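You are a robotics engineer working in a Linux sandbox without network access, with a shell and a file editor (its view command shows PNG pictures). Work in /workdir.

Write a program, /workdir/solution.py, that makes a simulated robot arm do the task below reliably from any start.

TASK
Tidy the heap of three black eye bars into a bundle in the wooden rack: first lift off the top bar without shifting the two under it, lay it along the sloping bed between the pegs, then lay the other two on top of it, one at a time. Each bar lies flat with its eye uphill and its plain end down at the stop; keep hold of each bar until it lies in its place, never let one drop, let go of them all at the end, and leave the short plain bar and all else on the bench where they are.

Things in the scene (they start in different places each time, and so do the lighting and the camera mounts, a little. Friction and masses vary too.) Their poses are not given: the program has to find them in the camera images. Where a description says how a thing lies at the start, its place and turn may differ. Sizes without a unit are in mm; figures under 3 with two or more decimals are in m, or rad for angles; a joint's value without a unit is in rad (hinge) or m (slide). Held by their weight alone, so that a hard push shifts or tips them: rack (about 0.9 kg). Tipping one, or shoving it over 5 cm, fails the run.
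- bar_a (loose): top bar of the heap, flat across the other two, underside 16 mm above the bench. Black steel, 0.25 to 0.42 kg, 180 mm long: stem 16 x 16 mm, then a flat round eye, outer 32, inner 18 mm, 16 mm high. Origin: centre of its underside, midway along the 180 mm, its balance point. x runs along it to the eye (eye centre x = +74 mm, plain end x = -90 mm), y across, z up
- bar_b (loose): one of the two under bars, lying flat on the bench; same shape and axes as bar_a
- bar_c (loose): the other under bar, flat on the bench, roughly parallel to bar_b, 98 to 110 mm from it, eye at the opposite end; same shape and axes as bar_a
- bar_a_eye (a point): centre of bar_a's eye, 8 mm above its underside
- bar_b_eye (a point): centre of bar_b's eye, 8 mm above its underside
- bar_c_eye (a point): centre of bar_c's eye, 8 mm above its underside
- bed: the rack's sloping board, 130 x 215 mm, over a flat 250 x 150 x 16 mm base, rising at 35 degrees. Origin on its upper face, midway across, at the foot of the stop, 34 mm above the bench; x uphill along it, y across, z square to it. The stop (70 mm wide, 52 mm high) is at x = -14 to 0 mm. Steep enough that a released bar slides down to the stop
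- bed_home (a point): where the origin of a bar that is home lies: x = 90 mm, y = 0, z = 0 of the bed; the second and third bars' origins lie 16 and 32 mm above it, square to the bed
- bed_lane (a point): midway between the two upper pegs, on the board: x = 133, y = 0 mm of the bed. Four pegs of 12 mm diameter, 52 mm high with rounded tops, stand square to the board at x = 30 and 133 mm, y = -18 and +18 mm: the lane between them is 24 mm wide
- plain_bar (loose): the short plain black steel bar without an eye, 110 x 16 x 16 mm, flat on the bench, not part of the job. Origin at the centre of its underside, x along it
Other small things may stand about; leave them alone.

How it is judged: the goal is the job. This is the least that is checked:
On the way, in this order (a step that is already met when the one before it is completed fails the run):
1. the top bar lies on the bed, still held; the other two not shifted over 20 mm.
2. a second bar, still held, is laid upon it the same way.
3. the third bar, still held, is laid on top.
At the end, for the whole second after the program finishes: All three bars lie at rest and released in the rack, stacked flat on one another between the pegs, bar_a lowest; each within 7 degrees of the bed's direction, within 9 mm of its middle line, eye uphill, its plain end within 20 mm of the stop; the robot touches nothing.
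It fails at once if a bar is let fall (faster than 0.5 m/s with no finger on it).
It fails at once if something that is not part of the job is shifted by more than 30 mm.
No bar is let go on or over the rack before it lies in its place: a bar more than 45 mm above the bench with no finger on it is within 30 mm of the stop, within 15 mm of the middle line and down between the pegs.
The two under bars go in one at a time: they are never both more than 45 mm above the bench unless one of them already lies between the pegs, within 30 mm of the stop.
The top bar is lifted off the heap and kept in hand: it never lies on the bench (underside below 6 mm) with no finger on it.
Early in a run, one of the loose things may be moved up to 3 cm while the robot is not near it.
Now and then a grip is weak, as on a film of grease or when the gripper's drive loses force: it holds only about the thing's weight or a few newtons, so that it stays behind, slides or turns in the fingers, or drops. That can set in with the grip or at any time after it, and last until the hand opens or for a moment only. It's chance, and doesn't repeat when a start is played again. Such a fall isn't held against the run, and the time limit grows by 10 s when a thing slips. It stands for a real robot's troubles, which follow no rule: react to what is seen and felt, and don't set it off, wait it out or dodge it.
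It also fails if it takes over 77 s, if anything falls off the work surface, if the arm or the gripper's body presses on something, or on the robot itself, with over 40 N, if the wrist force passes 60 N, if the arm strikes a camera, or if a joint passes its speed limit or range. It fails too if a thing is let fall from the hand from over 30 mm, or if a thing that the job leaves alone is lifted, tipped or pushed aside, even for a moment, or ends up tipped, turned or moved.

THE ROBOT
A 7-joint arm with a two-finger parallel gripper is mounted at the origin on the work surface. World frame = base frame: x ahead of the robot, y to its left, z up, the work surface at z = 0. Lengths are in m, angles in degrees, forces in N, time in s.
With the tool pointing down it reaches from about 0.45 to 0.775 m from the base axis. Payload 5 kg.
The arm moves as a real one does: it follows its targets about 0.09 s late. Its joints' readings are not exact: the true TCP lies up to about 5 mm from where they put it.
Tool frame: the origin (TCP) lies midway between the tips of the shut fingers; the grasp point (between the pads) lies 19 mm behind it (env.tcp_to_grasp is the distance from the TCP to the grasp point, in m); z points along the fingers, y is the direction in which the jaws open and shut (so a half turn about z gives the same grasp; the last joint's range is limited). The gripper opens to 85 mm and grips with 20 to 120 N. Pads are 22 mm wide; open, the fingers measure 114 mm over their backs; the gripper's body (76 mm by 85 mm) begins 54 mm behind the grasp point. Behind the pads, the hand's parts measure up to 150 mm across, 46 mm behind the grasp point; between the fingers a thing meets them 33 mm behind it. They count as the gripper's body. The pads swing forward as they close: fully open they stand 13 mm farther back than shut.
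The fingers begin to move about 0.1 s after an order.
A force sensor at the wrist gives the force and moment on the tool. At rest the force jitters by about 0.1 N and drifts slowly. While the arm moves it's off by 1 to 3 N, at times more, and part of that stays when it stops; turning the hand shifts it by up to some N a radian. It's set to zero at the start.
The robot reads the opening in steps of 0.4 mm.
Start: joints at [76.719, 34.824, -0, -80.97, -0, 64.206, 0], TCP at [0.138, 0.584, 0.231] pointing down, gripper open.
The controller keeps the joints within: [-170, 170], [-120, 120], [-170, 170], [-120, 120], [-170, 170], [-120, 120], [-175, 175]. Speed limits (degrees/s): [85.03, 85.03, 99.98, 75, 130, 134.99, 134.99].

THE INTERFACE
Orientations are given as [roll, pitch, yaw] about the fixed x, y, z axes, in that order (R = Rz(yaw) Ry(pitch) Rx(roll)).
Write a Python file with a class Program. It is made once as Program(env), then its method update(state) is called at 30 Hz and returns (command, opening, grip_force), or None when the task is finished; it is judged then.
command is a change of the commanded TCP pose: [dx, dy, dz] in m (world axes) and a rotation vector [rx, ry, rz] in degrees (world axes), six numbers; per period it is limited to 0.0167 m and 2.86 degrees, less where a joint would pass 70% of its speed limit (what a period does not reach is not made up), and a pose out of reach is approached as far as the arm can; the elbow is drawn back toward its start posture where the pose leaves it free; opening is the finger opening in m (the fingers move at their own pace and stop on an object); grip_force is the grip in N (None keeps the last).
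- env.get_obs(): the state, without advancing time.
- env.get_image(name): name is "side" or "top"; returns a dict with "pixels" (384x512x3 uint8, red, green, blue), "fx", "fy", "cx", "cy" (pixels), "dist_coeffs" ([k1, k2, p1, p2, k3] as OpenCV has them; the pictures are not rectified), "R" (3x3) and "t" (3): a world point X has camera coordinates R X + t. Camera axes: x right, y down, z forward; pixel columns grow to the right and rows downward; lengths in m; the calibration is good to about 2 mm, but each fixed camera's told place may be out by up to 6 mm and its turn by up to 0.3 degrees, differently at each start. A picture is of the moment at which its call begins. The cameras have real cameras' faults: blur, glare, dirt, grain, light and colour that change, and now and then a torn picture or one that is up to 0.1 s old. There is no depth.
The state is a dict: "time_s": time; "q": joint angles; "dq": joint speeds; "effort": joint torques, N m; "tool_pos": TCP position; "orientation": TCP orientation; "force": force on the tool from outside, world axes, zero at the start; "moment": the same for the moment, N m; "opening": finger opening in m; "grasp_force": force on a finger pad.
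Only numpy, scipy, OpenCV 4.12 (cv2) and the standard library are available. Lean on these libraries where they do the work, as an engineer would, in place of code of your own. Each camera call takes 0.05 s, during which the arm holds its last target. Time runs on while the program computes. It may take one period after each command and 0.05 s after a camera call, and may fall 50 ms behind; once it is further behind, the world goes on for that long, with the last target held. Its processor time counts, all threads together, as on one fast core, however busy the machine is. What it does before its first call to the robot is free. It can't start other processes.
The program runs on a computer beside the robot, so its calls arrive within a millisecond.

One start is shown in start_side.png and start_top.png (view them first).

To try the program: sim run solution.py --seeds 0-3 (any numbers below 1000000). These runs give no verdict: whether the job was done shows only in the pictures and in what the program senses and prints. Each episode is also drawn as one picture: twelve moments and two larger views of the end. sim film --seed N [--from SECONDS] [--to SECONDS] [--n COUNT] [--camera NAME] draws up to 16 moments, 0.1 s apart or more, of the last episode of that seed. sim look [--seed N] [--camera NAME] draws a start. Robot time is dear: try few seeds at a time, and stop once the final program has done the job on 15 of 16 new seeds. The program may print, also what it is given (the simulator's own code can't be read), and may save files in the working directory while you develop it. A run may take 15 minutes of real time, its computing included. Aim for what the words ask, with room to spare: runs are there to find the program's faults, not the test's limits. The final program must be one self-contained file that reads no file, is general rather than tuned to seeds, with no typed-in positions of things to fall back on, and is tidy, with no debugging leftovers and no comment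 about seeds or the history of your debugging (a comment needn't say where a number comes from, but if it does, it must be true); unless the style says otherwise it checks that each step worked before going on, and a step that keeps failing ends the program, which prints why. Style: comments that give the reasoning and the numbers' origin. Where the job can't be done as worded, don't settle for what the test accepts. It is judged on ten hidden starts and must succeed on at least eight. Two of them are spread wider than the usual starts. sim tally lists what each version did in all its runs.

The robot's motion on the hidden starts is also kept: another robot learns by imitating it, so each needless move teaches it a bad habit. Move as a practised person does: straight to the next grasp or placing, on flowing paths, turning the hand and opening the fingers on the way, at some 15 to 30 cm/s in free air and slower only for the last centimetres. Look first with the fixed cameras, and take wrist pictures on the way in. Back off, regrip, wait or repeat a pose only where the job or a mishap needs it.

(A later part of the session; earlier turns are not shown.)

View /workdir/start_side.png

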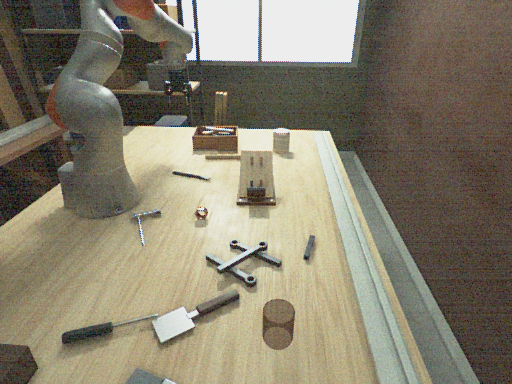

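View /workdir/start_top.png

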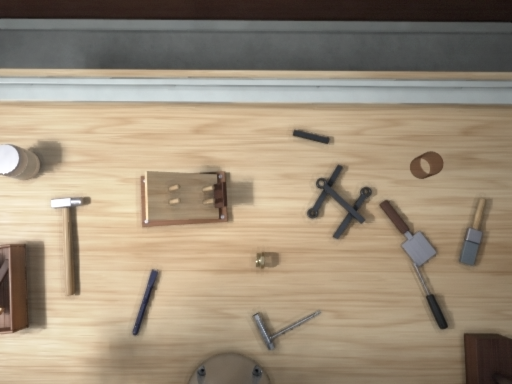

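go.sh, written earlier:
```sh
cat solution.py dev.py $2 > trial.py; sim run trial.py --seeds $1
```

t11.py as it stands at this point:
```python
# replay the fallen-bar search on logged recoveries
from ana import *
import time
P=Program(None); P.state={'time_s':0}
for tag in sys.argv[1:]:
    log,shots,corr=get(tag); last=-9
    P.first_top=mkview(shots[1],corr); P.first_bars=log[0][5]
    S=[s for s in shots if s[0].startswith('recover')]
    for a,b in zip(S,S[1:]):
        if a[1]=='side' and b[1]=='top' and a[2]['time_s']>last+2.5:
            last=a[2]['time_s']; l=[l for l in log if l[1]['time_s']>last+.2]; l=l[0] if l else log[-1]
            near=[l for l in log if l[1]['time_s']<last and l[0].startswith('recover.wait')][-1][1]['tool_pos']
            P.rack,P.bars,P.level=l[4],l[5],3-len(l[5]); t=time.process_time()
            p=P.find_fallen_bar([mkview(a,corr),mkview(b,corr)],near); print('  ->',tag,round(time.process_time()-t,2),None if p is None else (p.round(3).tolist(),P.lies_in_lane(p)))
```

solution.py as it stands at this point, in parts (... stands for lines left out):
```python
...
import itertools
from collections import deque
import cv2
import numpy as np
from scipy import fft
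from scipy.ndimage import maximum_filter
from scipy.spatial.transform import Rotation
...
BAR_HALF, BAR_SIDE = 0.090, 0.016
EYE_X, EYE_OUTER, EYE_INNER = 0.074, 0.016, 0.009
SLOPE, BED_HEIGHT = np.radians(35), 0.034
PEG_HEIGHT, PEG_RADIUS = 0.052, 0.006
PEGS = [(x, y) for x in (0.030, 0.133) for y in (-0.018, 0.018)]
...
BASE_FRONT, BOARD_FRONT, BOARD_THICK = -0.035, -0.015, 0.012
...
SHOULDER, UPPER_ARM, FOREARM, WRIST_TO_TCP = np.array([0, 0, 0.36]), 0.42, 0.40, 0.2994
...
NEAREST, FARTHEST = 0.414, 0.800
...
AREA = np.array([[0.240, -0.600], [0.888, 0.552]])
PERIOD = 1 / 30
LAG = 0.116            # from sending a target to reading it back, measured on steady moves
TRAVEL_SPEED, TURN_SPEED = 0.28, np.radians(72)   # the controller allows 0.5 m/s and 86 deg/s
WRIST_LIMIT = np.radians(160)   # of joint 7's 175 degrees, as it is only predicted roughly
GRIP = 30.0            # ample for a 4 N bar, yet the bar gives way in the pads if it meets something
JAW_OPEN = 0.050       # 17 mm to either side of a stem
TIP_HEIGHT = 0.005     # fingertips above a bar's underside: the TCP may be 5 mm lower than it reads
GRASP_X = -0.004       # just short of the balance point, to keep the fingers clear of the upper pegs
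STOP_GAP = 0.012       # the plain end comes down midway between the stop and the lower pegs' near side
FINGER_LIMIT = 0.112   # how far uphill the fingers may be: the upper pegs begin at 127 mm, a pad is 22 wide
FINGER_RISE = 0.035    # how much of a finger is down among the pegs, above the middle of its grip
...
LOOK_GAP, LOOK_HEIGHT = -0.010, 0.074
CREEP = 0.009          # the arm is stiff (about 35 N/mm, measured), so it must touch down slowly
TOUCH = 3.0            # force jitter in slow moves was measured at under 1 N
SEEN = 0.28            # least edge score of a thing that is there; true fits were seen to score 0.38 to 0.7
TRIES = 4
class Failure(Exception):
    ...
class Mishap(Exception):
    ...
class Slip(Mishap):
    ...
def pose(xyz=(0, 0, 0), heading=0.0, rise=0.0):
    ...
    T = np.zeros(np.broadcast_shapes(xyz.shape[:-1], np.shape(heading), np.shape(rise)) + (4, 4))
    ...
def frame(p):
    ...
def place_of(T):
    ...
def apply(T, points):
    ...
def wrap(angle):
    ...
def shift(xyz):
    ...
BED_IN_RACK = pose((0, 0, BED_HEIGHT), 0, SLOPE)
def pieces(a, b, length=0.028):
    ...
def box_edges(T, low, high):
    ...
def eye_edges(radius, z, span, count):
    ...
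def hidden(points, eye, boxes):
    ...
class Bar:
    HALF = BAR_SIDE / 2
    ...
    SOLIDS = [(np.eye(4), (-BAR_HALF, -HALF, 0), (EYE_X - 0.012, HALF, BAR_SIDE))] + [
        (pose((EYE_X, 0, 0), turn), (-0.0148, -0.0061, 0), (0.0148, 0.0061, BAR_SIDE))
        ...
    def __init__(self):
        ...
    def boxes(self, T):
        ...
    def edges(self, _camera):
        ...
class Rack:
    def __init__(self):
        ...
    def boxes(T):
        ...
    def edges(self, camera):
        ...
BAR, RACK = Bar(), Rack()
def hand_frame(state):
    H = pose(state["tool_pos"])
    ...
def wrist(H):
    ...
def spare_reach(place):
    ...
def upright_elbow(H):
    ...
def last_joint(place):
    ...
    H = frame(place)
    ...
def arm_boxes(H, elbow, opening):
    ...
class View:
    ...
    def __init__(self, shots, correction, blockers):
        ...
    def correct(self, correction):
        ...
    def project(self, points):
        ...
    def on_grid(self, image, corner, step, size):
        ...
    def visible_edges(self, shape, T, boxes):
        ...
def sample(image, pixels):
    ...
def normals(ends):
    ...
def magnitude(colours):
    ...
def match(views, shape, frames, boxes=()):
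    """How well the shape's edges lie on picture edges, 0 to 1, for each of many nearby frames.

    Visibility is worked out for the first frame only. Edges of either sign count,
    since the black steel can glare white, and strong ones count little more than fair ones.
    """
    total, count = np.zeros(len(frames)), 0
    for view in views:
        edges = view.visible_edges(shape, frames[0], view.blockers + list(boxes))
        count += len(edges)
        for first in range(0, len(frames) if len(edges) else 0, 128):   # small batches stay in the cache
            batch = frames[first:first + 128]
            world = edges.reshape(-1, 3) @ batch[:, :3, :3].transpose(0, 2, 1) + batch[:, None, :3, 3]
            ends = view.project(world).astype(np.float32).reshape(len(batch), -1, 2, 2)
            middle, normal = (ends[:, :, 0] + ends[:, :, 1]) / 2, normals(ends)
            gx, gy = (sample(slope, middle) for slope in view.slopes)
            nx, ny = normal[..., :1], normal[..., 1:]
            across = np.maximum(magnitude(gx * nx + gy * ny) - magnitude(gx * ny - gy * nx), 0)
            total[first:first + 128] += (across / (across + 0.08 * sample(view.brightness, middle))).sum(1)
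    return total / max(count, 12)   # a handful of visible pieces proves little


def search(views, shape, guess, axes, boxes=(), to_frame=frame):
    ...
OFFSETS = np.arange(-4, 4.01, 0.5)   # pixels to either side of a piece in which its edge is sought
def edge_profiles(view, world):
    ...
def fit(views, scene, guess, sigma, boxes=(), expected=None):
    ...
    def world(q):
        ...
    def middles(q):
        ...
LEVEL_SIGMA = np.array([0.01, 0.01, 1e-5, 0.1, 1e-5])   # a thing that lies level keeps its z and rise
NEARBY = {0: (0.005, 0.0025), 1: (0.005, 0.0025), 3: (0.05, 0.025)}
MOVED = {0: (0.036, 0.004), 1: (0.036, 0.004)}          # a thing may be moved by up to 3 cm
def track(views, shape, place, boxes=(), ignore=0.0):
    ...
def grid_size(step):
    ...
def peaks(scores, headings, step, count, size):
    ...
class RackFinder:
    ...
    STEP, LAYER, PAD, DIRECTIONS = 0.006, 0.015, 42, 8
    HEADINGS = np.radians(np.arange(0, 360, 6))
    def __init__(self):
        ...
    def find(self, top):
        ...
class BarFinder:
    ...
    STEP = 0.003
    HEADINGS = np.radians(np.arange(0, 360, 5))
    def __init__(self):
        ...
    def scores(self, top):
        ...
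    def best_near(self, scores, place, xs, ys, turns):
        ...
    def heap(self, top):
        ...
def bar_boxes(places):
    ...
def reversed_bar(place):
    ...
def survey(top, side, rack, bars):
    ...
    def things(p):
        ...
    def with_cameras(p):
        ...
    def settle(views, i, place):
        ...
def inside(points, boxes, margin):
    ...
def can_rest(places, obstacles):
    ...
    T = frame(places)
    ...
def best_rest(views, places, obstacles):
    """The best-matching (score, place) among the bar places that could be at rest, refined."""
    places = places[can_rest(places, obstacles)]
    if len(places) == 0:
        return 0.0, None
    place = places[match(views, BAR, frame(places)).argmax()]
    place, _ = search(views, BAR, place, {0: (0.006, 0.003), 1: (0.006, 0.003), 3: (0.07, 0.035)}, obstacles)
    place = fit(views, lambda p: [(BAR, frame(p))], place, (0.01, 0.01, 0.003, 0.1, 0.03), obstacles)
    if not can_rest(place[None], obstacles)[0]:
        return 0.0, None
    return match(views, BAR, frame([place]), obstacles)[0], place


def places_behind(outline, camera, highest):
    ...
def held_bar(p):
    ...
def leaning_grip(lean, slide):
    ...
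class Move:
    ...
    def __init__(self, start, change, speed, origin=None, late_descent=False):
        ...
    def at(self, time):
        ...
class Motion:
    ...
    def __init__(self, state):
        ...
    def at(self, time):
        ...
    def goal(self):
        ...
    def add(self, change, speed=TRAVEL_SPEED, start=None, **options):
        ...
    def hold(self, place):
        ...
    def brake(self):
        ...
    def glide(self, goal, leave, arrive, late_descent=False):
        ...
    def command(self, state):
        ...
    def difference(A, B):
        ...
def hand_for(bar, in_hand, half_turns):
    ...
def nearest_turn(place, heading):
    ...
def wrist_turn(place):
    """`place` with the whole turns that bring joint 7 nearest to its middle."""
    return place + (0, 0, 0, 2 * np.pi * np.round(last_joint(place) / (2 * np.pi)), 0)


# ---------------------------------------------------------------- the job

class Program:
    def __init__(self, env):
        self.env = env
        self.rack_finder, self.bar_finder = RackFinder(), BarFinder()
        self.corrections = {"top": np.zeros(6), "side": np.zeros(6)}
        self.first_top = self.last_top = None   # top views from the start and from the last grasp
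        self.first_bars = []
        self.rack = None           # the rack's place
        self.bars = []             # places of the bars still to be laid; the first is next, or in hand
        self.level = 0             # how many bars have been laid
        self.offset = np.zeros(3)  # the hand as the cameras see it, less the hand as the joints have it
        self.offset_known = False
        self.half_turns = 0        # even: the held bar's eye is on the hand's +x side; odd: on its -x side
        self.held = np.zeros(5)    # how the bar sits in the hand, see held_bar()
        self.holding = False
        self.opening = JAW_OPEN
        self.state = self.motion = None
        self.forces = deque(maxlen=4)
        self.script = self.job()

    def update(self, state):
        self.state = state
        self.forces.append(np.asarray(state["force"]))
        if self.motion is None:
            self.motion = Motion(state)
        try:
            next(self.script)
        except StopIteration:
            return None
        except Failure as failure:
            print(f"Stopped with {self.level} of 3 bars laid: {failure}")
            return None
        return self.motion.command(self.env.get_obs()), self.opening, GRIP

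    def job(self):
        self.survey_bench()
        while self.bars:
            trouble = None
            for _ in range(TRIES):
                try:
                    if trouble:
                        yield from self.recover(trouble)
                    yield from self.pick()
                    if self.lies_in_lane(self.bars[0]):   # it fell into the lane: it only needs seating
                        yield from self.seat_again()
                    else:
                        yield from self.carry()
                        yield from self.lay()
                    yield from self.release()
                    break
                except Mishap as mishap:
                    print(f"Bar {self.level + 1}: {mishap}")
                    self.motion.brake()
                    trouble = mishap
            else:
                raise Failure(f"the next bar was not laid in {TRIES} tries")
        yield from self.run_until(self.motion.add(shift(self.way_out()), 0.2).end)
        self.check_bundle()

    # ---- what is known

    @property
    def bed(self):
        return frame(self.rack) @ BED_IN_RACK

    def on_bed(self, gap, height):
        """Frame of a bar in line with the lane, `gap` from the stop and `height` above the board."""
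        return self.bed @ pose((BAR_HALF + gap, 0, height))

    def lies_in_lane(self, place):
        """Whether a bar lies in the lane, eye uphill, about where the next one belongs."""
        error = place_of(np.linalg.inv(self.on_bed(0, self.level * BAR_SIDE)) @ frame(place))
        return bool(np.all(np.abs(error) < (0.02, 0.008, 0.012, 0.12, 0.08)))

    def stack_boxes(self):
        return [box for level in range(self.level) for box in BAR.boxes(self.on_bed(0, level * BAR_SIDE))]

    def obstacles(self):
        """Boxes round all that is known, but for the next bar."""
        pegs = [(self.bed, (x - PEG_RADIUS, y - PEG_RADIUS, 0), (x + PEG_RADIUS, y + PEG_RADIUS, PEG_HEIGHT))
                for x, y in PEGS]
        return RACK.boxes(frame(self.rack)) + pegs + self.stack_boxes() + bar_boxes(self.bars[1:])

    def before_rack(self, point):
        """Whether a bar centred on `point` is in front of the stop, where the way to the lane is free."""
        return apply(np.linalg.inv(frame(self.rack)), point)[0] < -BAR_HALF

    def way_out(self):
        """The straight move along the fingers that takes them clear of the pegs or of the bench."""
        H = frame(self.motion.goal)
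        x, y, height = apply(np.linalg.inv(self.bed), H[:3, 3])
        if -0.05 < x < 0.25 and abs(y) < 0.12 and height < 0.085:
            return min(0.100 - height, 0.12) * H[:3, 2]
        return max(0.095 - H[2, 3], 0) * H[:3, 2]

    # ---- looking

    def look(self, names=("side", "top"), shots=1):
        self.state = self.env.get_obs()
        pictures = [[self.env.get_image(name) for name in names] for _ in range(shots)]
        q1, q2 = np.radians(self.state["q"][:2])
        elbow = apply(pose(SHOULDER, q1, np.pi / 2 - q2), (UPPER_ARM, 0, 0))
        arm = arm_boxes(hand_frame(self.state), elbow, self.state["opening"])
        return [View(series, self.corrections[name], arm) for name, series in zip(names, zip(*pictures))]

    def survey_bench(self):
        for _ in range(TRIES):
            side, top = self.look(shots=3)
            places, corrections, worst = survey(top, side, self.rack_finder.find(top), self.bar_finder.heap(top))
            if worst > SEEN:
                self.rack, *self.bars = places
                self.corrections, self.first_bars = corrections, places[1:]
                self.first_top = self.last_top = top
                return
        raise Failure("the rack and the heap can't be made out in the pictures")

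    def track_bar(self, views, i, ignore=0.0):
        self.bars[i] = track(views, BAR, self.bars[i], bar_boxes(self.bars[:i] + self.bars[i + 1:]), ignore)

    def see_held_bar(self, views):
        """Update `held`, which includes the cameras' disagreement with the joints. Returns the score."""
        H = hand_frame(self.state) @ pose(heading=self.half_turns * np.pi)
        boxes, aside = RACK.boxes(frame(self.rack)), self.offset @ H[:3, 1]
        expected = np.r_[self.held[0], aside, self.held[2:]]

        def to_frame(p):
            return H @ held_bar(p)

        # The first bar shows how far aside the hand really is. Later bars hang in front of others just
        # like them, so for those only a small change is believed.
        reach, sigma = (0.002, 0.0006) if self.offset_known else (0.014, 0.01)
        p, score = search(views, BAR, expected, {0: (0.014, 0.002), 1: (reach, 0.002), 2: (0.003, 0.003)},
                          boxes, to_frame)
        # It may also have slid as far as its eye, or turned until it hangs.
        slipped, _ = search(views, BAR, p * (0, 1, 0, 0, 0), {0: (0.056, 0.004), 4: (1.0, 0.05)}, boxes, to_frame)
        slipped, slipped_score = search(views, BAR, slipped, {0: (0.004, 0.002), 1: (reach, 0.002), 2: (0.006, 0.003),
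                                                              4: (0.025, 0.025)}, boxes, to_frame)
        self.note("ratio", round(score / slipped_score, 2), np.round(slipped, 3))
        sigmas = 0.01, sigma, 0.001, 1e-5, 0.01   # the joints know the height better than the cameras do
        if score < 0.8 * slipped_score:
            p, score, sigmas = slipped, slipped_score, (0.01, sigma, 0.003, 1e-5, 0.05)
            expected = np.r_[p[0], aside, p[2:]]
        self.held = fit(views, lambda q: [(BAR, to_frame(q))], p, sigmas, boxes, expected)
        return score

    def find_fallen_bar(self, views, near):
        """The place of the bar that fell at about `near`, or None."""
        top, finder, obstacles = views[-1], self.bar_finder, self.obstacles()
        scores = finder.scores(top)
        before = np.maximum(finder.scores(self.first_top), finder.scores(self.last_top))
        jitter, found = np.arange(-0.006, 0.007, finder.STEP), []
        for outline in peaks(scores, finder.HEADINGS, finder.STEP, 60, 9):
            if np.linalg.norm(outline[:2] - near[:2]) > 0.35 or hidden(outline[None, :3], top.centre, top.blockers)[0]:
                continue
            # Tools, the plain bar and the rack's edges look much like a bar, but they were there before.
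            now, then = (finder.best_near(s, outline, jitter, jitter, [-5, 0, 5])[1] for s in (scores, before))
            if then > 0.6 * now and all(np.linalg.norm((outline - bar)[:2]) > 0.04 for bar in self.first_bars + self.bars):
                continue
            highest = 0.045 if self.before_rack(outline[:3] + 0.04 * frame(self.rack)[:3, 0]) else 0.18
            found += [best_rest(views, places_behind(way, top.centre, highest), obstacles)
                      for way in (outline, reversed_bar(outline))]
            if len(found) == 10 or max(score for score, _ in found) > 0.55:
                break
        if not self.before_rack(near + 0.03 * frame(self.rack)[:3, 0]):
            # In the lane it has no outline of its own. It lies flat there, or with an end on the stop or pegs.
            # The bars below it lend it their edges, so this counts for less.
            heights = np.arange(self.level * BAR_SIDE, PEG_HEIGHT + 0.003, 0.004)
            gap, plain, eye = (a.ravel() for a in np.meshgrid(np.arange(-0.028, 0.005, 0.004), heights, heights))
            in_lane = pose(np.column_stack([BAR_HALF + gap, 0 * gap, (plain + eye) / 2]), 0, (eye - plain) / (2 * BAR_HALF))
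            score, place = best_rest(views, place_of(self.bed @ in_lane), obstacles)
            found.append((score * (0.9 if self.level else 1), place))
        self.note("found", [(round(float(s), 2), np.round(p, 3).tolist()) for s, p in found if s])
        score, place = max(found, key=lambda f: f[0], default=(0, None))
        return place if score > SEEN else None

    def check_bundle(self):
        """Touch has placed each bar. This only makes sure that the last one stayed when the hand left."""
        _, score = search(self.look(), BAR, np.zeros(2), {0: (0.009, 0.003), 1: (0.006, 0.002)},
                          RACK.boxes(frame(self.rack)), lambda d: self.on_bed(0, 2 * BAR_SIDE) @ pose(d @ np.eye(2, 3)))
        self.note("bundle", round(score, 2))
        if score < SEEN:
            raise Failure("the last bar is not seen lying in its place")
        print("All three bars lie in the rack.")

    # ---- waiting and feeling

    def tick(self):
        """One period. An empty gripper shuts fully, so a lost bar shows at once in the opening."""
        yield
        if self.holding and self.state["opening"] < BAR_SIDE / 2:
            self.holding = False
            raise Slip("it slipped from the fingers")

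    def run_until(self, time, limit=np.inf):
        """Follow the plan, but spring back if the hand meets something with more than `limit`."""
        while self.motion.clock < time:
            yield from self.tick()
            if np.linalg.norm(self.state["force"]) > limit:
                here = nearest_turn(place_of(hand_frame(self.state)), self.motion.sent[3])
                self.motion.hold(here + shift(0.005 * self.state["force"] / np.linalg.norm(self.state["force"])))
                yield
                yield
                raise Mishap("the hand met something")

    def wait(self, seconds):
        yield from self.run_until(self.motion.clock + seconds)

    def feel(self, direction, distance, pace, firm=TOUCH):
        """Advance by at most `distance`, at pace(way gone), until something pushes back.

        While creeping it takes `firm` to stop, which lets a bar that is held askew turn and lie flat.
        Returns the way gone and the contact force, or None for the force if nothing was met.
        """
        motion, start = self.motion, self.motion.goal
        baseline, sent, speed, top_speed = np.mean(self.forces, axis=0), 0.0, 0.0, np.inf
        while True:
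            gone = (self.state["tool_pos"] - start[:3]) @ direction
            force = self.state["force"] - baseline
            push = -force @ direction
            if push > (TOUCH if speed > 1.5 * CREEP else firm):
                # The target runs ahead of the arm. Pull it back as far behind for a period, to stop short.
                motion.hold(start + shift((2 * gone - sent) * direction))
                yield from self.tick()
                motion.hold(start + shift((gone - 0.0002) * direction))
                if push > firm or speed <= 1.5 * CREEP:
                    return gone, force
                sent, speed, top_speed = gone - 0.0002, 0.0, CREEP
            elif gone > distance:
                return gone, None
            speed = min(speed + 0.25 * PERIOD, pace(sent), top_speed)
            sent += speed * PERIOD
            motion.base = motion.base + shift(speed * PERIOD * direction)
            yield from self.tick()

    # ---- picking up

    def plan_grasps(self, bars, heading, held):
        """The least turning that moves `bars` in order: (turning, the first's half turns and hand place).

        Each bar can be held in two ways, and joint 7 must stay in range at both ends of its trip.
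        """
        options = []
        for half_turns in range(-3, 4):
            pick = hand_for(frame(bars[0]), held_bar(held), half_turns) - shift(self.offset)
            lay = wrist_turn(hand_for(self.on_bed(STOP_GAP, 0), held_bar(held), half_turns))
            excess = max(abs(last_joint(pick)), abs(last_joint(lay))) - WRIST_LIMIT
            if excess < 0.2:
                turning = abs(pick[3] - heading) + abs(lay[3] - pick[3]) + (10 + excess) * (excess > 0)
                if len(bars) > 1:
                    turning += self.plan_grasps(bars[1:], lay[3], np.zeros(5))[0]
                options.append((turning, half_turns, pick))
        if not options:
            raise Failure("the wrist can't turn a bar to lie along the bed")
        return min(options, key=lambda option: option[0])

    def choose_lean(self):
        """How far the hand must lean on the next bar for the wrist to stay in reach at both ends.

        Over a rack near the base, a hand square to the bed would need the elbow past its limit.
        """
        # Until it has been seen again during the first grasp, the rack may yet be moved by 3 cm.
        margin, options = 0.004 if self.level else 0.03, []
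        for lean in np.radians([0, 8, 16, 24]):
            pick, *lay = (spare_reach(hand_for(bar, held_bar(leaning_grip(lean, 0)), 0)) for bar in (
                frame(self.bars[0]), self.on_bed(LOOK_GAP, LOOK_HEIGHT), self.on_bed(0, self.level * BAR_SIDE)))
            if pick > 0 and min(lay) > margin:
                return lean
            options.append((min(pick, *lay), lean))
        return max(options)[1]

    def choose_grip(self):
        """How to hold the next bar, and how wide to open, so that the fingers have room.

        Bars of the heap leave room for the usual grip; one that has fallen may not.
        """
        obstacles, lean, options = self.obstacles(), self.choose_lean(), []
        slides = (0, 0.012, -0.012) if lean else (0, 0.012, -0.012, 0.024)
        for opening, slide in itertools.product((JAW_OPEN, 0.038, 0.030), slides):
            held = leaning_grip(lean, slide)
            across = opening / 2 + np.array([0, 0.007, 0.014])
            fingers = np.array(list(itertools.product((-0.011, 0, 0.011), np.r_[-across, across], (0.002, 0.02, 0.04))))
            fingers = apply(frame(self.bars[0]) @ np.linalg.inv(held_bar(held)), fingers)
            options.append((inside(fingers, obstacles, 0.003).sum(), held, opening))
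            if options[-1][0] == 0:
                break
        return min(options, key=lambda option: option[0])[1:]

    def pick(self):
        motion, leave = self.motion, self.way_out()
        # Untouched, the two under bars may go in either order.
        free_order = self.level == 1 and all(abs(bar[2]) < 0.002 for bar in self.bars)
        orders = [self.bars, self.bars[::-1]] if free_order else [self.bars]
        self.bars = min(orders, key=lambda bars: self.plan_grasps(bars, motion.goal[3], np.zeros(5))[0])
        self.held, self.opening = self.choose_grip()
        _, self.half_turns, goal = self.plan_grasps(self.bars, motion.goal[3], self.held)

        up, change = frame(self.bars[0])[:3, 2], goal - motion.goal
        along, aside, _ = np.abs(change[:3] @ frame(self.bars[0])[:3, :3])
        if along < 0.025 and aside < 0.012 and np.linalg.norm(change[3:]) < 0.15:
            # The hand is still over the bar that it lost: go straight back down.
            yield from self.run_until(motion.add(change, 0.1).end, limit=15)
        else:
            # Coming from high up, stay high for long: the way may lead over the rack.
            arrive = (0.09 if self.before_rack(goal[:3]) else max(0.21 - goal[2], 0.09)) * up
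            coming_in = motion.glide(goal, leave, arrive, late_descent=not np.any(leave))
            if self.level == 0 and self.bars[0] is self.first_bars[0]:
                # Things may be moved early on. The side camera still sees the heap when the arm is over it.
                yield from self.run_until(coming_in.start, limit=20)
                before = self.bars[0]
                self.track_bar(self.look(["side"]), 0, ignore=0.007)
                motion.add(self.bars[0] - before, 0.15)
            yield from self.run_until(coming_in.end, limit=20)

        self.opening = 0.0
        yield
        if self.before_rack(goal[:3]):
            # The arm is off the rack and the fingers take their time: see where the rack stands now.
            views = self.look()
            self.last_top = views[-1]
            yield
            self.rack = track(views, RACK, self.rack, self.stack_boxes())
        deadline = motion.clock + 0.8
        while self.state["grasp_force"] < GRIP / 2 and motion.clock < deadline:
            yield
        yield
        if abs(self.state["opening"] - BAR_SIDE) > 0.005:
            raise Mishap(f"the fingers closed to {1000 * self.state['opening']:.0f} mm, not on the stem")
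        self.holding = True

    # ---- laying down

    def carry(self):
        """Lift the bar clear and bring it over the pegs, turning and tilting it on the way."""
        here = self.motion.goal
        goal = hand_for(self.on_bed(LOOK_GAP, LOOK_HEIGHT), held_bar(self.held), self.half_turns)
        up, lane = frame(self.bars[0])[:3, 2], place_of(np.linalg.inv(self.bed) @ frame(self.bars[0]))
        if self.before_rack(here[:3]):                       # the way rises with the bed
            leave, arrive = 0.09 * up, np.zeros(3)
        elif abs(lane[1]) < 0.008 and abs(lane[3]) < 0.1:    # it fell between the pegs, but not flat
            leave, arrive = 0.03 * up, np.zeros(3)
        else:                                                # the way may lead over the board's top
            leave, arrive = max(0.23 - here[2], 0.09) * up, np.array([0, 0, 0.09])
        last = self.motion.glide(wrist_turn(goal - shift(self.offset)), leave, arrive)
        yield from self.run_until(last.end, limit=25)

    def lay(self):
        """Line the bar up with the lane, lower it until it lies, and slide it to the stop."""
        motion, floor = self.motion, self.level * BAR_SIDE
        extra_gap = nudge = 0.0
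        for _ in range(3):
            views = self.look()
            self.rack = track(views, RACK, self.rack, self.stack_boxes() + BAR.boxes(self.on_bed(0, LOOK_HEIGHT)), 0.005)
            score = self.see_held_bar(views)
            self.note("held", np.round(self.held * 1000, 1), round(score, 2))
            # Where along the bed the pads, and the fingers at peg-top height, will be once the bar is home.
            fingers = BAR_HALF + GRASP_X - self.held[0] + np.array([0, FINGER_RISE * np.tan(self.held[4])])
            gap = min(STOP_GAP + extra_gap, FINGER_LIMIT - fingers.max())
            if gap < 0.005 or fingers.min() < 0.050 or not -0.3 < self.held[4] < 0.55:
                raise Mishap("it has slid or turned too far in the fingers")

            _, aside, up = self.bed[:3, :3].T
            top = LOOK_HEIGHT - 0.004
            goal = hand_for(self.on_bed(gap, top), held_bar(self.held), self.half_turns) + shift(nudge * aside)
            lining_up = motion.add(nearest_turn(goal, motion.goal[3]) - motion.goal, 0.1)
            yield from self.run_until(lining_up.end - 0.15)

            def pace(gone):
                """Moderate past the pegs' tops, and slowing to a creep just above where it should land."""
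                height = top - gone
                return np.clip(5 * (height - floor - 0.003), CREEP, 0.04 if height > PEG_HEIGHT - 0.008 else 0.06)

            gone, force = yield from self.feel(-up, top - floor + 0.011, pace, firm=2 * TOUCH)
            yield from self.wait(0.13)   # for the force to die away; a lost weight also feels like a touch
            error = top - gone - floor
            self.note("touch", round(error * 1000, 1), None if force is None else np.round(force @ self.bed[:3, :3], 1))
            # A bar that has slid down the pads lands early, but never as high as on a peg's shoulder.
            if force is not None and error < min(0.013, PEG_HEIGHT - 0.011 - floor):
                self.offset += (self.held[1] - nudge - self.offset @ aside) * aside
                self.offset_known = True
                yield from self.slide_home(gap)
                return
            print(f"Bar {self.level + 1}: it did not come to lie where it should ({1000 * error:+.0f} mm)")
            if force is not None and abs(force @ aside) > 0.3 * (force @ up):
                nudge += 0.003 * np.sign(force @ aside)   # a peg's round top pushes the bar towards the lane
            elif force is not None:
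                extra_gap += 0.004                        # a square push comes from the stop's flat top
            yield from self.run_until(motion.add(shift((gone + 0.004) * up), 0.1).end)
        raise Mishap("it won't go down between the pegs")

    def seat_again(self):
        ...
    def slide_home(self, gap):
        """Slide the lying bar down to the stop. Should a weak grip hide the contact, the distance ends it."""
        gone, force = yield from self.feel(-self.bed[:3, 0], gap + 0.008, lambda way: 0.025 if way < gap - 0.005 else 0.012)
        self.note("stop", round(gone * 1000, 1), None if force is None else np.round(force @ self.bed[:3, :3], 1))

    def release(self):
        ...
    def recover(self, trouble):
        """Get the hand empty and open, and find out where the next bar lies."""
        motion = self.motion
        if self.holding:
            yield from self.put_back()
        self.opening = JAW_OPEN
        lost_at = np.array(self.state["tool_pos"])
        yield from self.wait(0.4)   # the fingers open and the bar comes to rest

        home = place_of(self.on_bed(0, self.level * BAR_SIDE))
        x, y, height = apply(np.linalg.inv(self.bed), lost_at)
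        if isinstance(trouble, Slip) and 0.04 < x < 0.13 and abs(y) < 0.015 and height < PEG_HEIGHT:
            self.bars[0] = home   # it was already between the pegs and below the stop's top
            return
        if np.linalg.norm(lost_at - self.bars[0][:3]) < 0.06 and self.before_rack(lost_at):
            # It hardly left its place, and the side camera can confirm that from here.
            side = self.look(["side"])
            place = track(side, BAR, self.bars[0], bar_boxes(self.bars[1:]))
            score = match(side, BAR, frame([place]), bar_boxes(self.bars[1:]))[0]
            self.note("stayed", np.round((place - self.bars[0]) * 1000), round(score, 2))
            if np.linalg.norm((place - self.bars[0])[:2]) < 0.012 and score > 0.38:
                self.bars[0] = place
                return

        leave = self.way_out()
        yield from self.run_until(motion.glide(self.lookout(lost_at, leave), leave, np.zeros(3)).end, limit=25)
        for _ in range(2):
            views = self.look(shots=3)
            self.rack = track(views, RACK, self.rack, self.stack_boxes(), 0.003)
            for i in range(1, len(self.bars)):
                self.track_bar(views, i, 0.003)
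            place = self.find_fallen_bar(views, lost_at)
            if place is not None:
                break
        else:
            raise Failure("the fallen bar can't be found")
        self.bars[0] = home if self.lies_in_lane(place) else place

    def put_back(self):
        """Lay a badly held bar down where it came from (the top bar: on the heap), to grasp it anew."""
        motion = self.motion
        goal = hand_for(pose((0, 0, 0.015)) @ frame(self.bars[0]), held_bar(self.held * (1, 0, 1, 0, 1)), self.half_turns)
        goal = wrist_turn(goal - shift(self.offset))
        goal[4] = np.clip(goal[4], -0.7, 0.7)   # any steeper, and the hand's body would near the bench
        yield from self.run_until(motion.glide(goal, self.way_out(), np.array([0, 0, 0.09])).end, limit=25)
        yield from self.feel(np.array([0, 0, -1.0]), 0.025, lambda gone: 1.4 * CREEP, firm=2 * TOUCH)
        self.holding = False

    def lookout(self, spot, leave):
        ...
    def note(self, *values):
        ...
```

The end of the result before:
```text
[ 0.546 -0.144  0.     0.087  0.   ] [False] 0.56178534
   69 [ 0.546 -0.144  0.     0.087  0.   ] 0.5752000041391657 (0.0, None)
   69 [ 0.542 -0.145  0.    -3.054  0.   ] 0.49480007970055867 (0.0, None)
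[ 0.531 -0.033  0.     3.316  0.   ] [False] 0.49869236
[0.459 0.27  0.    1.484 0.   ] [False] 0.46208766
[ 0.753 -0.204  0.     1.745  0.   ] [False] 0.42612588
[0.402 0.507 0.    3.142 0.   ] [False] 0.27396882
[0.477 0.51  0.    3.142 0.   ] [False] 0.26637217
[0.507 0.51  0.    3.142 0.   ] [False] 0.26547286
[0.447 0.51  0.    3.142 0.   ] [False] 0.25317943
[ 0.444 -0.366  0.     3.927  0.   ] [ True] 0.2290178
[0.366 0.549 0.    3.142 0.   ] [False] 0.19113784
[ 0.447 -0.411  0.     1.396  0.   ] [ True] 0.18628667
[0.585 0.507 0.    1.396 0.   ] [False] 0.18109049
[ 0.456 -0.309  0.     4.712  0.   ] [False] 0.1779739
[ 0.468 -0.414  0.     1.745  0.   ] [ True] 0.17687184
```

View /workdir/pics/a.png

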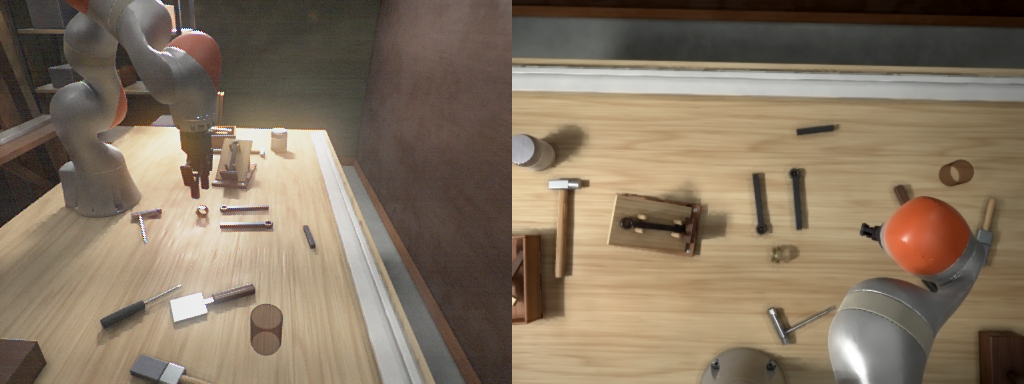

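```bash
cd /workdir; python3 - <<'E'
s=open('solution.py').read()
def rep(a,b):
    global s
    assert s.count(a)==1,(a,s.count(a)); s=s.replace(a,b)
def between(a,b,new):
    global s
    i=s.index(a); j=s.index(b,i); s=s[:i]+new+s[j:]
between("    place = fit(views, lambda p: [(BAR, frame(p))], place, (0.01, 0.01, 0.003","    return match(views, BAR, frame([place]), obstacles)",'''    sigma = LEVEL_SIGMA if abs(place[2]) + abs(place[4]) < 1e-3 else (0.01, 0.01, 0.002, 0.1, 0.02)
    fitted = fit(views, lambda p: [(BAR, frame(p))], place, sigma, obstacles)
    place = fitted if can_rest(fitted[None], obstacles)[0] else place
''')
between("            if then > 0.6 * now","            highest =",'''            near_a_bar = any(np.linalg.norm((outline - bar)[:2]) < 0.04 for bar in self.first_bars + self.bars[:1])
            another_bar = any(np.linalg.norm((outline - bar)[:2]) < 0.012 and abs(np.sin(outline[3] - bar[3])) < 0.12
                              for bar in self.bars[1:])
            if another_bar or then > 0.6 * now and not near_a_bar:
                continue
''')
rep("max(count, 12)","max(count, 20)")
between("        # It may also have slid as far","        self.held = fit(",'''        sigmas = 0.01, sigma, 0.001, 1e-5, 0.01   # the joints know the height better than the cameras do
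        # It may also have slid down as far as its eye, or turned until it hangs. Chance edges can look like
        # that, so it takes less to believe it if the fingers felt something: their force was measured to
        # vary by under 0.2 N on the way with a bar that stayed put, and by over 1 N with one that moved.
        slipped, _ = search(views, BAR, p + (-0.020, 0, 0, 0, 0.25), {0: (0.032, 0.004), 4: (0.75, 0.05)}, boxes, to_frame)
        slipped, slipped_score = search(views, BAR, slipped, {0: (0.004, 0.002), 1: (reach, 0.002), 2: (0.006, 0.003),
                                                              4: (0.025, 0.025)}, boxes, to_frame)
        self.note("ratio", round(score / slipped_score, 2), np.round(slipped, 3), round(np.ptp(self.grip_forces),2))
        if slipped_score > 0.4 and score < (0.8 if np.ptp(self.grip_forces) > 0.5 else 0.6) * slipped_score:
            p, sigmas = slipped, (0.01, sigma, 0.003, 1e-5, 0.05)
            expected = np.r_[p[0], aside, p[2:]]
''')
rep('''        self.holding = False
        self.opening = JAW_OPEN
        self.state''','''        self.holding = False
        self.grip_forces = []      # the fingers' force since the held bar left its support
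        self.opening = JAW_OPEN
        self.state''')
rep('''        self.forces.append(np.asarray(state["force"]))
''','''        self.forces.append(np.asarray(state["force"]))
        self.grip_forces.append(state["grasp_force"])
''')
rep('''        yield from self.run_until(last.end, limit=25)
''','''        yield from self.run_until(self.motion.clock + 0.3, limit=25)
        self.grip_forces.clear()
        yield from self.run_until(last.end, limit=25)
''')
rep('''                    if trouble:
                        yield from self.recover(trouble)
                    yield from self.pick()
                    if self.lies_in_lane(self.bars[0]):   # it fell into the lane: it only needs seating
''','''                    in_place = trouble is not None and (yield from self.recover(trouble))
                    yield from self.pick()
                    if in_place:
''')
rep('''"""Get the hand empty and open, and find out where the next bar lies."""''','''"""Get the hand empty and open, and find where the next bar lies. Returns whether that is its place."""''')
rep('''below the stop's top
            return
''','''below the stop's top
            return True
''')
rep('''                self.bars[0] = place
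                return
''','''                self.bars[0] = place
                return False
''')
rep('''        self.bars[0] = home if self.lies_in_lane(place) else place
''','''        # The pictures can't tell for sure that a bar in the lane lies flat, so even that one is laid anew.
        self.bars[0] = home if self.lies_in_lane(place) else place
        return False
''')
rep("# it fell between the pegs, but not flat","# it fell between the pegs")
rep("gap + 0.008, lambda","gap + 0.012, lambda")
rep('''        # Until it has been seen again during the first grasp, the rack may yet be moved by 3 cm.
        margin, options = 0.004 if self.level else 0.03, []
''','''        options = []
''')
rep("def choose_lean(self):","def choose_lean(self, margin=0.006):")
between("            if self.level == 0 and self.bars[0] is","            yield from self.run_until(coming_in.end, limit=20)",'''            if self.bars[0] is self.first_bars[0]:
                yield from self.run_until(coming_in.start, limit=20)
                yield from self.second_look(goal)
''')
rep('''            yield from self.run_until(coming_in.end, limit=20)
''','''            yield from self.run_until(max(move.end for move in motion.moves), limit=20)
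''')
rep('''    # ---- laying down
''','''    def second_look(self, goal):
        """Things may be moved early on, so check the first grasp on the way in and amend `goal` if need be.

        The side camera still sees the heap when the arm is over it. The rack matters for the grasp only
        if a shift of 3 cm could change how the hand must lean.
        """
        rack_matters = self.choose_lean(margin=0.036) > 0
        views = self.look(["side", "top"] if rack_matters else ["side"])
        self.track_bar(views[:1], 0, ignore=0.007)
        if rack_matters:
            yield
            self.rack = track(views, RACK, self.rack, ignore=0.005)
        self.held, self.opening = self.choose_grip()
        amended = hand_for(frame(self.bars[0]), held_bar(self.held), self.half_turns)
        self.motion.add(nearest_turn(amended, goal[3]) - goal, 0.15)

    # ---- laying down
''')
rep("lost_at - self.bars[0][:3]) < 0.06","lost_at - self.bars[0][:3]) < 0.08")
open('solution.py','w').write(s)
E
sed -i 's/P.first_top=mkview/P.first_top=P.last_top=mkview/' t11.py; OMP_NUM_THREADS=1 python3 t11.py 281226 127153 337961 36668 | grep -- '->'
cat inj.py - > i3.py <<'E'
FAULTS={281226:[(0,'lay.feel',1.1,.02,.25),(1,'carry',.2,.02,.15)],173305:[(1,'lay.feel',.7,.02,.2),(2,'lay',.1,.02,.2)],44662:[(0,'carry',2.0,.0157,.04),(1,'carry',2.0,.0155,.07),(2,'carry',2.0,.0153,.3)]}
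E
sh go.sh 27 i3.py;  sh go.sh 23-24 i3.py
```

```text
  -> 281226 5.12 ([0.457, 0.222, 0.102, 1.446, 0.27], False)
  -> 281226 0.18 ([0.547, -0.146, -0.0, 0.091, -0.0], False)
  -> 281226 0.2 ([0.547, -0.146, -0.0, 0.088, -0.0], False)
  -> 281226 0.19 ([0.547, -0.146, -0.0, 0.088, -0.0], False)
  -> 127153 1.96 ([0.46, 0.18, 0.113, 1.256, 0.412], False)
  -> 127153 0.63 ([0.469, 0.201, 0.122, 1.256, 0.403], False)
  -> 337961 1.2 ([0.554, -0.198, 0.016, -2.339, -0.002], False)
  -> 337961 0.4 ([0.596, -0.222, 0.011, 0.612, 0.143], False)
  -> 36668 0.32 ([0.593, 0.039, 0.0, 0.897, -0.0], False)
  -> 36668 0.19 ([0.549, -0.116, -0.0, 1.224, -0.0], False)
  -> 36668 0.6 ([0.496, 0.036, 0.0, 2.174, -0.0], False)
seed 27: ran (35.33 s, 0.24 s of it while the program computed)
  peaks (forces smoothed over 0.04 s; joint_speed as a share of its limit): {'wrist_N': 16.47, 'joint_speed': 0.68}
  printed:
    8.8 ratio 1.0 [-0.008 -0.004  0.     0.    -0.025] 0.1
    8.8 held [-4.5 -3.5 -0.   0.  -0.2] 0.52
    10.4 INJECT (0, 'lay.feel', 1.1, 0.02, 0.25)
    10.9 touch 16.9 [ 2.1 -0.6  6.5]
    Bar 1: it did not come to lie where it should (+17 mm)
    Bar 1: it slipped from the fingers
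    12.8 stop 0.0 [ 4.6 -0.6  1.2]
    16.7 INJECT (1, 'carry', 0.2, 0.02, 0.15)
    Bar 2: it slipped from the fingers
    17.4 stayed [-1. -5. -0.  5.  0.] 0.55
    21.1 ratio 0.99 [ 0.    -0.002  0.003  0.    -0.025] 0.06
    21.1 held [-1.3 -2.9 -0.1  0.  -0.1] 0.47
    24.0 touch -3.5 [ 4.7  2.2 23.7]
    24.4 stop 7.1 [5.  0.7 0.3]
    29.9 ratio 0.95 [-0.004 -0.003  0.     0.    -0.075] 0.11
    29.9 held [-2.4 -3.2 -0.  -0.  -0.3] 0.38
    32.6 touch -3.8 [ 0.1  2.5 11.5]
    33.1 stop 7.6 [ 8.8 -0.4 -0.5]
    33.9 bundle 0.45
    All three bars lie in the rack.
    tag 281226
seed 27 drawn, picture: /workdir/pics/film_50_27.png
1 run
seed 23: ran (38.8 s, 0.82 s of it while the program computed)
  peaks (forces smoothed over 0.04 s; joint_speed as a share of its limit): {'wrist_N': 14.98, 'joint_speed': 0.7}
  printed:
    8.2 ratio 0.99 [-0.002 -0.004  0.003  0.    -0.025] 0.07
    8.2 held [-3.  -4.2  0.1 -0.  -1.6] 0.65
    11.3 touch -2.9 [ 1.3  3.3 16.3]
    11.8 stop 7.6 [ 5.4 -0.9 -0.4]
    17.8 ratio 1.02 [-0.01  -0.002 -0.003  0.    -0.025] 0.08
    17.8 held [-2.2 -3.6  0.3  0.  -2.1] 0.54
    19.0 INJECT (1, 'lay.feel', 0.7, 0.02, 0.2)
    Bar 2: it slipped from the fingers
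    21.4 stop 0.2 [ 4.1 -0.2 -1.4]
    26.2 ratio 0.96 [-0.004 -0.004 -0.009  0.    -0.275] 0.1
    26.2 held [-0.4 -3.8  0.2 -0.  -1.3] 0.52
    26.3 INJECT (2, 'lay', 0.1, 0.02, 0.2)
    Bar 3: it slipped from the fingers
    28.3 found [(0.62, [0.52, 0.015, 0.0, 1.36, -0.0]), (0.47, [0.52, 0.014, 0.004, -1.776, -0.039]), (0.4, [0.563, 0.184, 0.113, 1.218, 0.51])]
    33.2 ratio 1.01 [-0.004 -0.006 -0.003  0.    -0.075] 0.1
    33.2 held [ 0.1 -3.8  0.   0.  -0.5] 0.54
    35.8 touch -3.6 [0.  1.8 9.8]
    36.5 stop 11.4 [10.1 -0.3 -0.3]
    37.4 bundle 0.49
    All three bars lie in the rack.
    tag 173305
seed 24: ran (31.87 s, 0.52 s of it while the program computed)
  peaks (forces smoothed over 0.04 s; joint_speed as a share of its limit): {'wrist_N': 14.75, 'joint_speed': 0.59}
  printed:
    7.9 INJECT (0, 'carry', 2.0, 0.0157, 0.04)
    8.6 ratio 0.96 [-0.002  0.     0.003  0.    -0.125] 24.71
    8.6 held [-1.7 -0.1 -0.3 -0.  -0.9] 0.62
    11.4 touch -0.1 [ 4.   2.7 17.5]
    12.2 stop 11.6 [ 8.7 -0.9  1.7]
    17.3 INJECT (1, 'carry', 2.0, 0.0155, 0.07)
    18.2 ratio 1.0 [-0.004 -0.     0.     0.     0.   ] 1.44
    18.2 held [-4.8  0.1 -0.2  0.  -1.1] 0.42
    20.7 touch 0.1 [ 1.3  3.  17. ]
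    21.8 stop 14.4 [ 8.8 -0.3  1.8]
    26.3 ratio 1.0 [-0.004  0.    -0.003  0.    -0.025] 0.07
    26.3 held [-2.7  0.2 -0.3  0.  -0.5] 0.45
    26.6 INJECT (2, 'carry', 2.0, 0.0153, 0.3)
    28.6 touch -0.4 [ 1.5  2.2 11.2]
    29.6 stop 14.1 [ 7.8 -1.   1.8]
    30.5 bundle 0.51
    All three bars lie in the rack.
    tag 44662
seed 23 drawn, picture: /workdir/pics/film_52_23.png
seed 24 drawn, picture: /workdir/pics/film_52_24.png
2 run
```

```bash
cd /workdir; python3 - <<'E'
s=open('solution.py').read()
def rep(a,b):
    global s
    assert s.count(a)==1,(a,s.count(a)); s=s.replace(a,b)
def between(a,b,new):
    global s
    i=s.index(a); j=s.index(b,i); s=s[:i]+new+s[j:]
between("    def feel(self","    # ---- picking up",'''    def feel(self, direction, distance, pace, bed_down=False):
        """Advance by at most `distance`, at pace(way gone), until something pushes back.

        With `bed_down`, creep on after a light touch, so that a bar held askew turns and lies flat. That
        ends at twice the force or 5 mm further, since a weak grip can't press any harder.
        Returns the way gone and the contact force, or None for the force if nothing was met.
        """
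        motion, start, baseline = self.motion, self.motion.goal, np.mean(self.forces, axis=0)
        sent = speed = clear_until = 0.0
        top_speed, firm = np.inf, 2 * TOUCH if bed_down else TOUCH
        while True:
            gone = (self.state["tool_pos"] - start[:3]) @ direction
            force = self.state["force"] - baseline
            push, creeping = -force @ direction, speed <= 1.5 * CREEP
            if push < TOUCH or not creeping:
                clear_until = gone
            done = push > firm or gone > clear_until + 0.005
            if done or push > TOUCH and not creeping:
                # The target runs ahead of the arm. Pull it back as far behind for a period, to stop short.
                motion.hold(start + shift((2 * gone - sent) * direction))
                yield from self.tick()
                sent, speed, top_speed = gone - 0.0002, 0.0, CREEP
                motion.hold(start + shift(sent * direction))
                if done:
                    return gone, force
            elif gone > distance:
                return gone, None
            speed = min(speed + 0.25 * PERIOD, pace(sent), top_speed)   # speeding up at 0.25 m/s^2
            sent += speed * PERIOD
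            motion.base = motion.base + shift(speed * PERIOD * direction)
            yield from self.tick()

''')
s=s.replace("firm=2 * TOUCH)","bed_down=True)")
rep('''        self.holding = True
''','''        if self.state["grasp_force"] < GRIP / 2:
            raise Mishap(f"the fingers grip with only {self.state['grasp_force']:.0f} N")
        self.holding = True
''')
rep("track(side, BAR, self.bars[0], bar_boxes(self.bars[1:]))","track(side, BAR, self.bars[0], bar_boxes(self.bars[1:]), ignore=0.007)")
open('solution.py','w').write(s)
E
cat > clear.py <<'E'
from solution import *
rng=np.random.default_rng(0); P=Program(None); P.note=lambda *a:None
barpts=np.array([(x,y,z) for x in np.linspace(-.09,.09,13) for y in(-.012,.012) for z in (0,.016)])
hp=np.array([(x*w,y*d,z) for w,d,z in((.011,.04,0),(.018,.05,.04),(.02,.075,.065),(.04,.043,.073)) for x in(-1,1) for y in(-1,1)])
class Stop(Exception):pass
def stop(t,limit=0): raise Stop
def dist(pts,bx):
    for m in (0,.004,.008,.012,.02):
        if inside(pts,bx,m).any(): return m
    return .03
R=[]
for n in range(150):
    r,az,h=rng.uniform(.45,.74),np.radians(rng.uniform(2,32)),np.radians(rng.uniform(60,120))
    P.rack=np.r_[r*np.cos(az)-.09*np.cos(h),r*np.sin(az)-.09*np.sin(h),0,h,0]
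    while 1:
        r,az=rng.uniform(.48,.68),np.radians(rng.uniform(-38,-4)); C=pose((r*np.cos(az),r*np.sin(az),0),rng.uniform(-3.2,3.2))
        P.bars=[place_of(C@pose((0,0,.016),1.57*rng.choice([-1,1]))),place_of(C@pose((0,.052,0))),place_of(C@pose((0,-.052,0),np.pi))]
        if not inside(np.concatenate([apply(frame(b),barpts) for b in P.bars]),RACK.boxes(frame(P.rack)),.035).any(): break
    P.first_bars=[None]; P.level=0
    P.motion=M=Motion({'tool_pos':np.array([.138,.584,.231]),'orientation':[180,0,76.7],'time_s':0}); P.run_until=stop; o=[]
    for lv in range(3):
        for step in (P.pick,P.carry):
            try: next(step())
            except Stop: pass
            except Failure as e: print(n,e)
            end=max(m.end for m in M.moves); pl=[M.at(t) for t in np.arange(M.clock,end+.05,.05)]
            F=frame(pl); ob=P.obstacles()[:len(P.obstacles())-5*len(P.bars[1:])]
            k=8 if step==P.pick and lv else 0
            pts=np.concatenate([apply(T,hp) for T in F[k:]])
            if step==P.carry: pts=np.r_[pts,np.concatenate([apply(T@pose(heading=np.pi*P.half_turns)@held_bar(P.held),barpts) for T in F])]
            o.append((dist(pts,ob),min(spare_reach(p) for p in pl),spare_reach(pl[-1]),np.degrees(max(abs(last_joint(p)) for p in pl)),np.degrees(P.held[4])))
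            M.hold(M.goal); M.clock=0
        M.hold(nearest_turn(hand_for(P.on_bed(0,lv*.016),held_bar(P.held),P.half_turns),M.goal[3])); P.bars.pop(0); P.level+=1
    R.append(o)
R=np.array(R); np.set_printoptions(precision=3,suppress=True)
for k in range(6): print(k,np.unique(R[:,k,0],return_counts=True),np.percentile(R[:,k,1],[0,3,10]),np.percentile(R[:,k,2],[0,3,10]),R[:,k,3].max(),np.unique(R[:,k,4].round(),return_counts=True)[1])
E
python3 clear.py
cat > i4.py <<'E'

_Dev=Program
class Program(_Dev):
    done=set()
    def choose_grip(s):
        h,o=super().choose_grip()
        if (s.level,'g') not in s.done and s.level in WRONG: h=np.array(WRONG[s.level],float)
        return h,o
    def carry(s):
        lie=(s.level,'g') not in s.done and s.level in WRONG
        if lie: s.done.add((s.level,'g')); s.held=np.zeros(5)
        yield from super().carry()
        if lie: s.grip_forces.append(28.)
    def see_held_bar(s,v):
        r=super().see_held_bar(v)
        if s.level in ASIDE: s.held=s.held+(0,ASIDE[s.level],0,0,0)
        return r
E
(cat i4.py; echo "WRONG={0:(-.03,0,0,0,0),1:(-.025,0,-.003,0,.3),2:(0,0,-.002,0,-.2)};ASIDE={}") > i5.py; (cat i4.py; echo "WRONG={};ASIDE={0:.0075}") > i6.py; sh go.sh 29 i5.py; sh go.sh 31 i6.py
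```

```text
0 (array([0.03]), array([150])) [0.014 0.073 0.087] [0.019 0.075 0.088] 159.64150007262015 [139   4   2   5]
1 (array([0.02, 0.03]), array([  5, 145])) [-0.055  0.004  0.019] [-0.055  0.008  0.021] 159.66797763411475 [139   4   2   5]
2 (array([0.03]), array([150])) [-0.03   0.018  0.03 ] [0.024 0.034 0.079] 159.86741366874185 [138   5   2   5]
3 (array([0.012, 0.02 , 0.03 ]), array([  1,   8, 141])) [-0.055  0.     0.017] [-0.055  0.009  0.021] 159.86741366874185 [138   5   2   5]
4 (array([0.03]), array([150])) [-0.034  0.015  0.026] [0.021 0.04  0.066] 159.6674320919777 [138   5   2   5]
5 (array([0.02, 0.03]), array([  7, 143])) [-0.055  0.004  0.017] [-0.055  0.009  0.021] 159.6674320919777 [138   5   2   5]
seed 29: ran (46.1 s, 0.87 s of it while the program computed)
  peaks (forces smoothed over 0.04 s; joint_speed as a share of its limit): {'wrist_N': 21.07, 'joint_speed': 0.54}
  printed:
    7.8 ratio 0.72 [-0.032 -0.004 -0.003  0.    -0.125] 4.14
    7.8 held [ -32.3   -4.3   -3.8    0.  -139.3] 0.31
    Bar 1: it has slid or turned too far in the fingers
    11.3 stayed [0. 0. 0. 0. 0.] 0.26
    12.8 found [(0.47, [0.478, -0.264, 0.016, 1.661, -0.006]), (0.35, [0.478, -0.266, 0.016, -1.523, 0.002]), (0.25, [0.514, -0.252, 0.017, 2.171, -0.01]), (0.17, [0.506, -0.242, 0.02, -1.043, -0.04]), (0.12, [0.436, -0.415, 0.013, -1.407, 0.134]), (0.12, [0.445, -0.411, 0.018, 1.632, -0.179]), (0.11, [0.466, -0.415, 0.007, -1.894, 0.092]), (0.14, [0.471, -0.411, 0.005, 1.055, 0.056]), (0.26, [0.511, -0.483, 0.0, 0.412, 0.0]), (0.24, [0.509, -0.484, 0.003, -2.683, 0.04])]
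    17.6 ratio 0.99 [ 0.002 -0.004 -0.003  0.     0.   ] 0.1
    17.6 held [ 0.7 -3.7 -0.1  0.  -0.7] 0.52
    20.6 touch -1.7 [ 4.9  2.7 18.3]
    21.4 stop 11.8 [ 5.1  0.  -0.8]
    26.9 ratio 0.7 [-0.02  -0.004  0.003  0.     0.275] 4.25
    26.9 held [-12.   -3.5   0.1   0.    0.3] 0.25
    32.6 touch 2.2 [12.3  0.6 10.6]
    32.8 stop -0.4 [3.8 0.1 3. ]
    38.5 ratio 0.98 [-0.004 -0.002  0.     0.    -0.225] 3.68
    38.5 held [ 0.6 -3.1  0.1 -0.  -1.4] 0.41
    40.6 touch 9.6 [ 0.4 -0.7  4.9]
    Bar 3: it did not come to lie where it should (+10 mm)
    41.2 ratio 0.86 [ 0.007 -0.002 -0.003 -0.     0.099] 4.25
    41.2 held [ 2.8 -3.1  0.1  0.  -2.4] 0.37
    43.4 touch 3.5 [-0.6 -0.2  5.2]
    43.9 stop 7.7 [16.7 -1.4  2.9]
    44.7 bundle 0.43
    All three bars lie in the rack.
    tag 329911
seed 29 drawn, picture: /workdir/pics/film_53_29.png
1 run
seed 31: ran (52.71 s, 0.38 s of it while the program computed)
  peaks (forces smoothed over 0.04 s; joint_speed as a share of its limit): {'wrist_N': 26.01, 'joint_speed': 0.58}
  printed:
    8.1 ratio 0.92 [ 0.006 -0.002 -0.003  0.    -0.05 ] 0.12
    8.1 held [-2.3  5.3 -0.1  0.  -0.2] 0.46
    9.4 touch 56.4 [ 0.8 -0.1 10.5]
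    Bar 1: it did not come to lie where it should (+56 mm)
    9.9 ratio 0.92 [ 0.004 -0.002 -0.     0.    -0.025] 3.56
    9.9 held [ 3.1  5.4 -0.3  0.  -1.1] 0.52
    11.1 touch 55.9 [ 0.5  1.4 11.3]
    Bar 1: it did not come to lie where it should (+56 mm)
    11.6 ratio 0.96 [-0.001 -0.004 -0.006  0.    -0.176] 3.56
    11.6 held [ 2.9  5.4 -0.7  0.  -2. ] 0.58
    12.8 touch 54.9 [ 1.2  1.3 12.6]
    Bar 1: it did not come to lie where it should (+55 mm)
    Bar 1: it won't go down between the pegs
    17.4 stayed [0. 0. 0. 0. 0.] 0.39
    20.6 ratio 0.97 [-0.004 -0.004 -0.003  0.    -0.075] 0.11
    20.6 held [-1.3  5.  -0.3  0.  -0.4] 0.49
    21.8 touch 51.7 [ 6.9  3.8 31.6]
    Bar 1: it did not come to lie where it should (+52 mm)
    22.3 ratio 1.0 [-0.001 -0.002 -0.003  0.    -0.   ] 4.4
    22.3 held [-1.2  4.7 -0.4  0.  -0.7] 0.54
    23.5 touch 50.4 [ 6.7  2.2 31.5]
    Bar 1: it did not come to lie where it should (+50 mm)
    24.0 ratio 1.0 [-0.001 -0.002 -0.003  0.    -0.001] 4.52
    24.0 held [-1.4  4.6 -0.6  0.  -0.6] 0.59
    25.2 touch 49.0 [ 6.8  2.7 32. ]
    Bar 1: it did not come to lie where it should (+49 mm)
    Bar 1: it won't go down between the pegs
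    30.1 stayed [0. 0. 0. 0. 0.] 0.4
    33.4 ratio 0.93 [-0.002 -0.004 -0.003  0.    -0.225] 0.1
    33.4 held [-0.3  5.2 -0.3  0.  -0.6] 0.5
    34.6 touch 51.5 [ 6.8  3.1 31.9]
    Bar 1: it did not come to lie where it should (+51 mm)
    35.0 ratio 1.0 [-0.002 -0.002 -0.003  0.    -0.001] 3.88
    35.0 held [-3.2  4.3 -0.4  0.  -0.5] 0.59
    36.2 touch 50.3 [ 7.8  3.2 31.4]
    Bar 1: it did not come to lie where it should (+50 mm)
    36.7 ratio 1.0 [-0.001 -0.002 -0.     0.    -0.026] 5.29
    36.7 held [-2.9  4.5 -0.5  0.  -0.9] 0.55
    38.0 touch 49.4 [ 1.1  0.9 10.6]
    Bar 1: it did not come to lie where it should (+49 mm)
    Bar 1: it won't go down between the pegs
    43.1 stayed [0. 0. 0. 0. 0.] 0.43
    46.3 ratio 0.95 [ 0.    -0.004  0.     0.    -0.125] 0.1
    46.3 held [-0.4  5.3 -0.4  0.  -0.3] 0.5
    47.5 touch 51.5 [ 6.6  2.4 32.2]
    Bar 1: it did not come to lie where it should (+52 mm)
    48.0 ratio 0.97 [ 0.002 -0.002 -0.     0.    -0.025] 4.47
    48.0 held [ 0.3  4.6 -0.5  0.  -0.4] 0.6
    49.2 touch 50.2 [ 7.   2.6 31.6]
    Bar 1: it did not come to lie where it should (+50 mm)
    49.7 ratio 0.97 [ 0.002 -0.002  0.003  0.    -0.025] 4.55
    49.7 held [ 0.3  4.7 -0.6  0.  -0.9] 0.6
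    50.9 touch 48.9 [ 7.3  2.6 32.2]
    Bar 1: it did not come to lie where it should (+49 mm)
    Bar 1: it won't go down between the pegs
    Stopped with 0 of 3 bars laid: the next bar was not laid in 4 tries
    tag 339562
seed 31 drawn, picture: /workdir/pics/film_54_31.png
1 run
```

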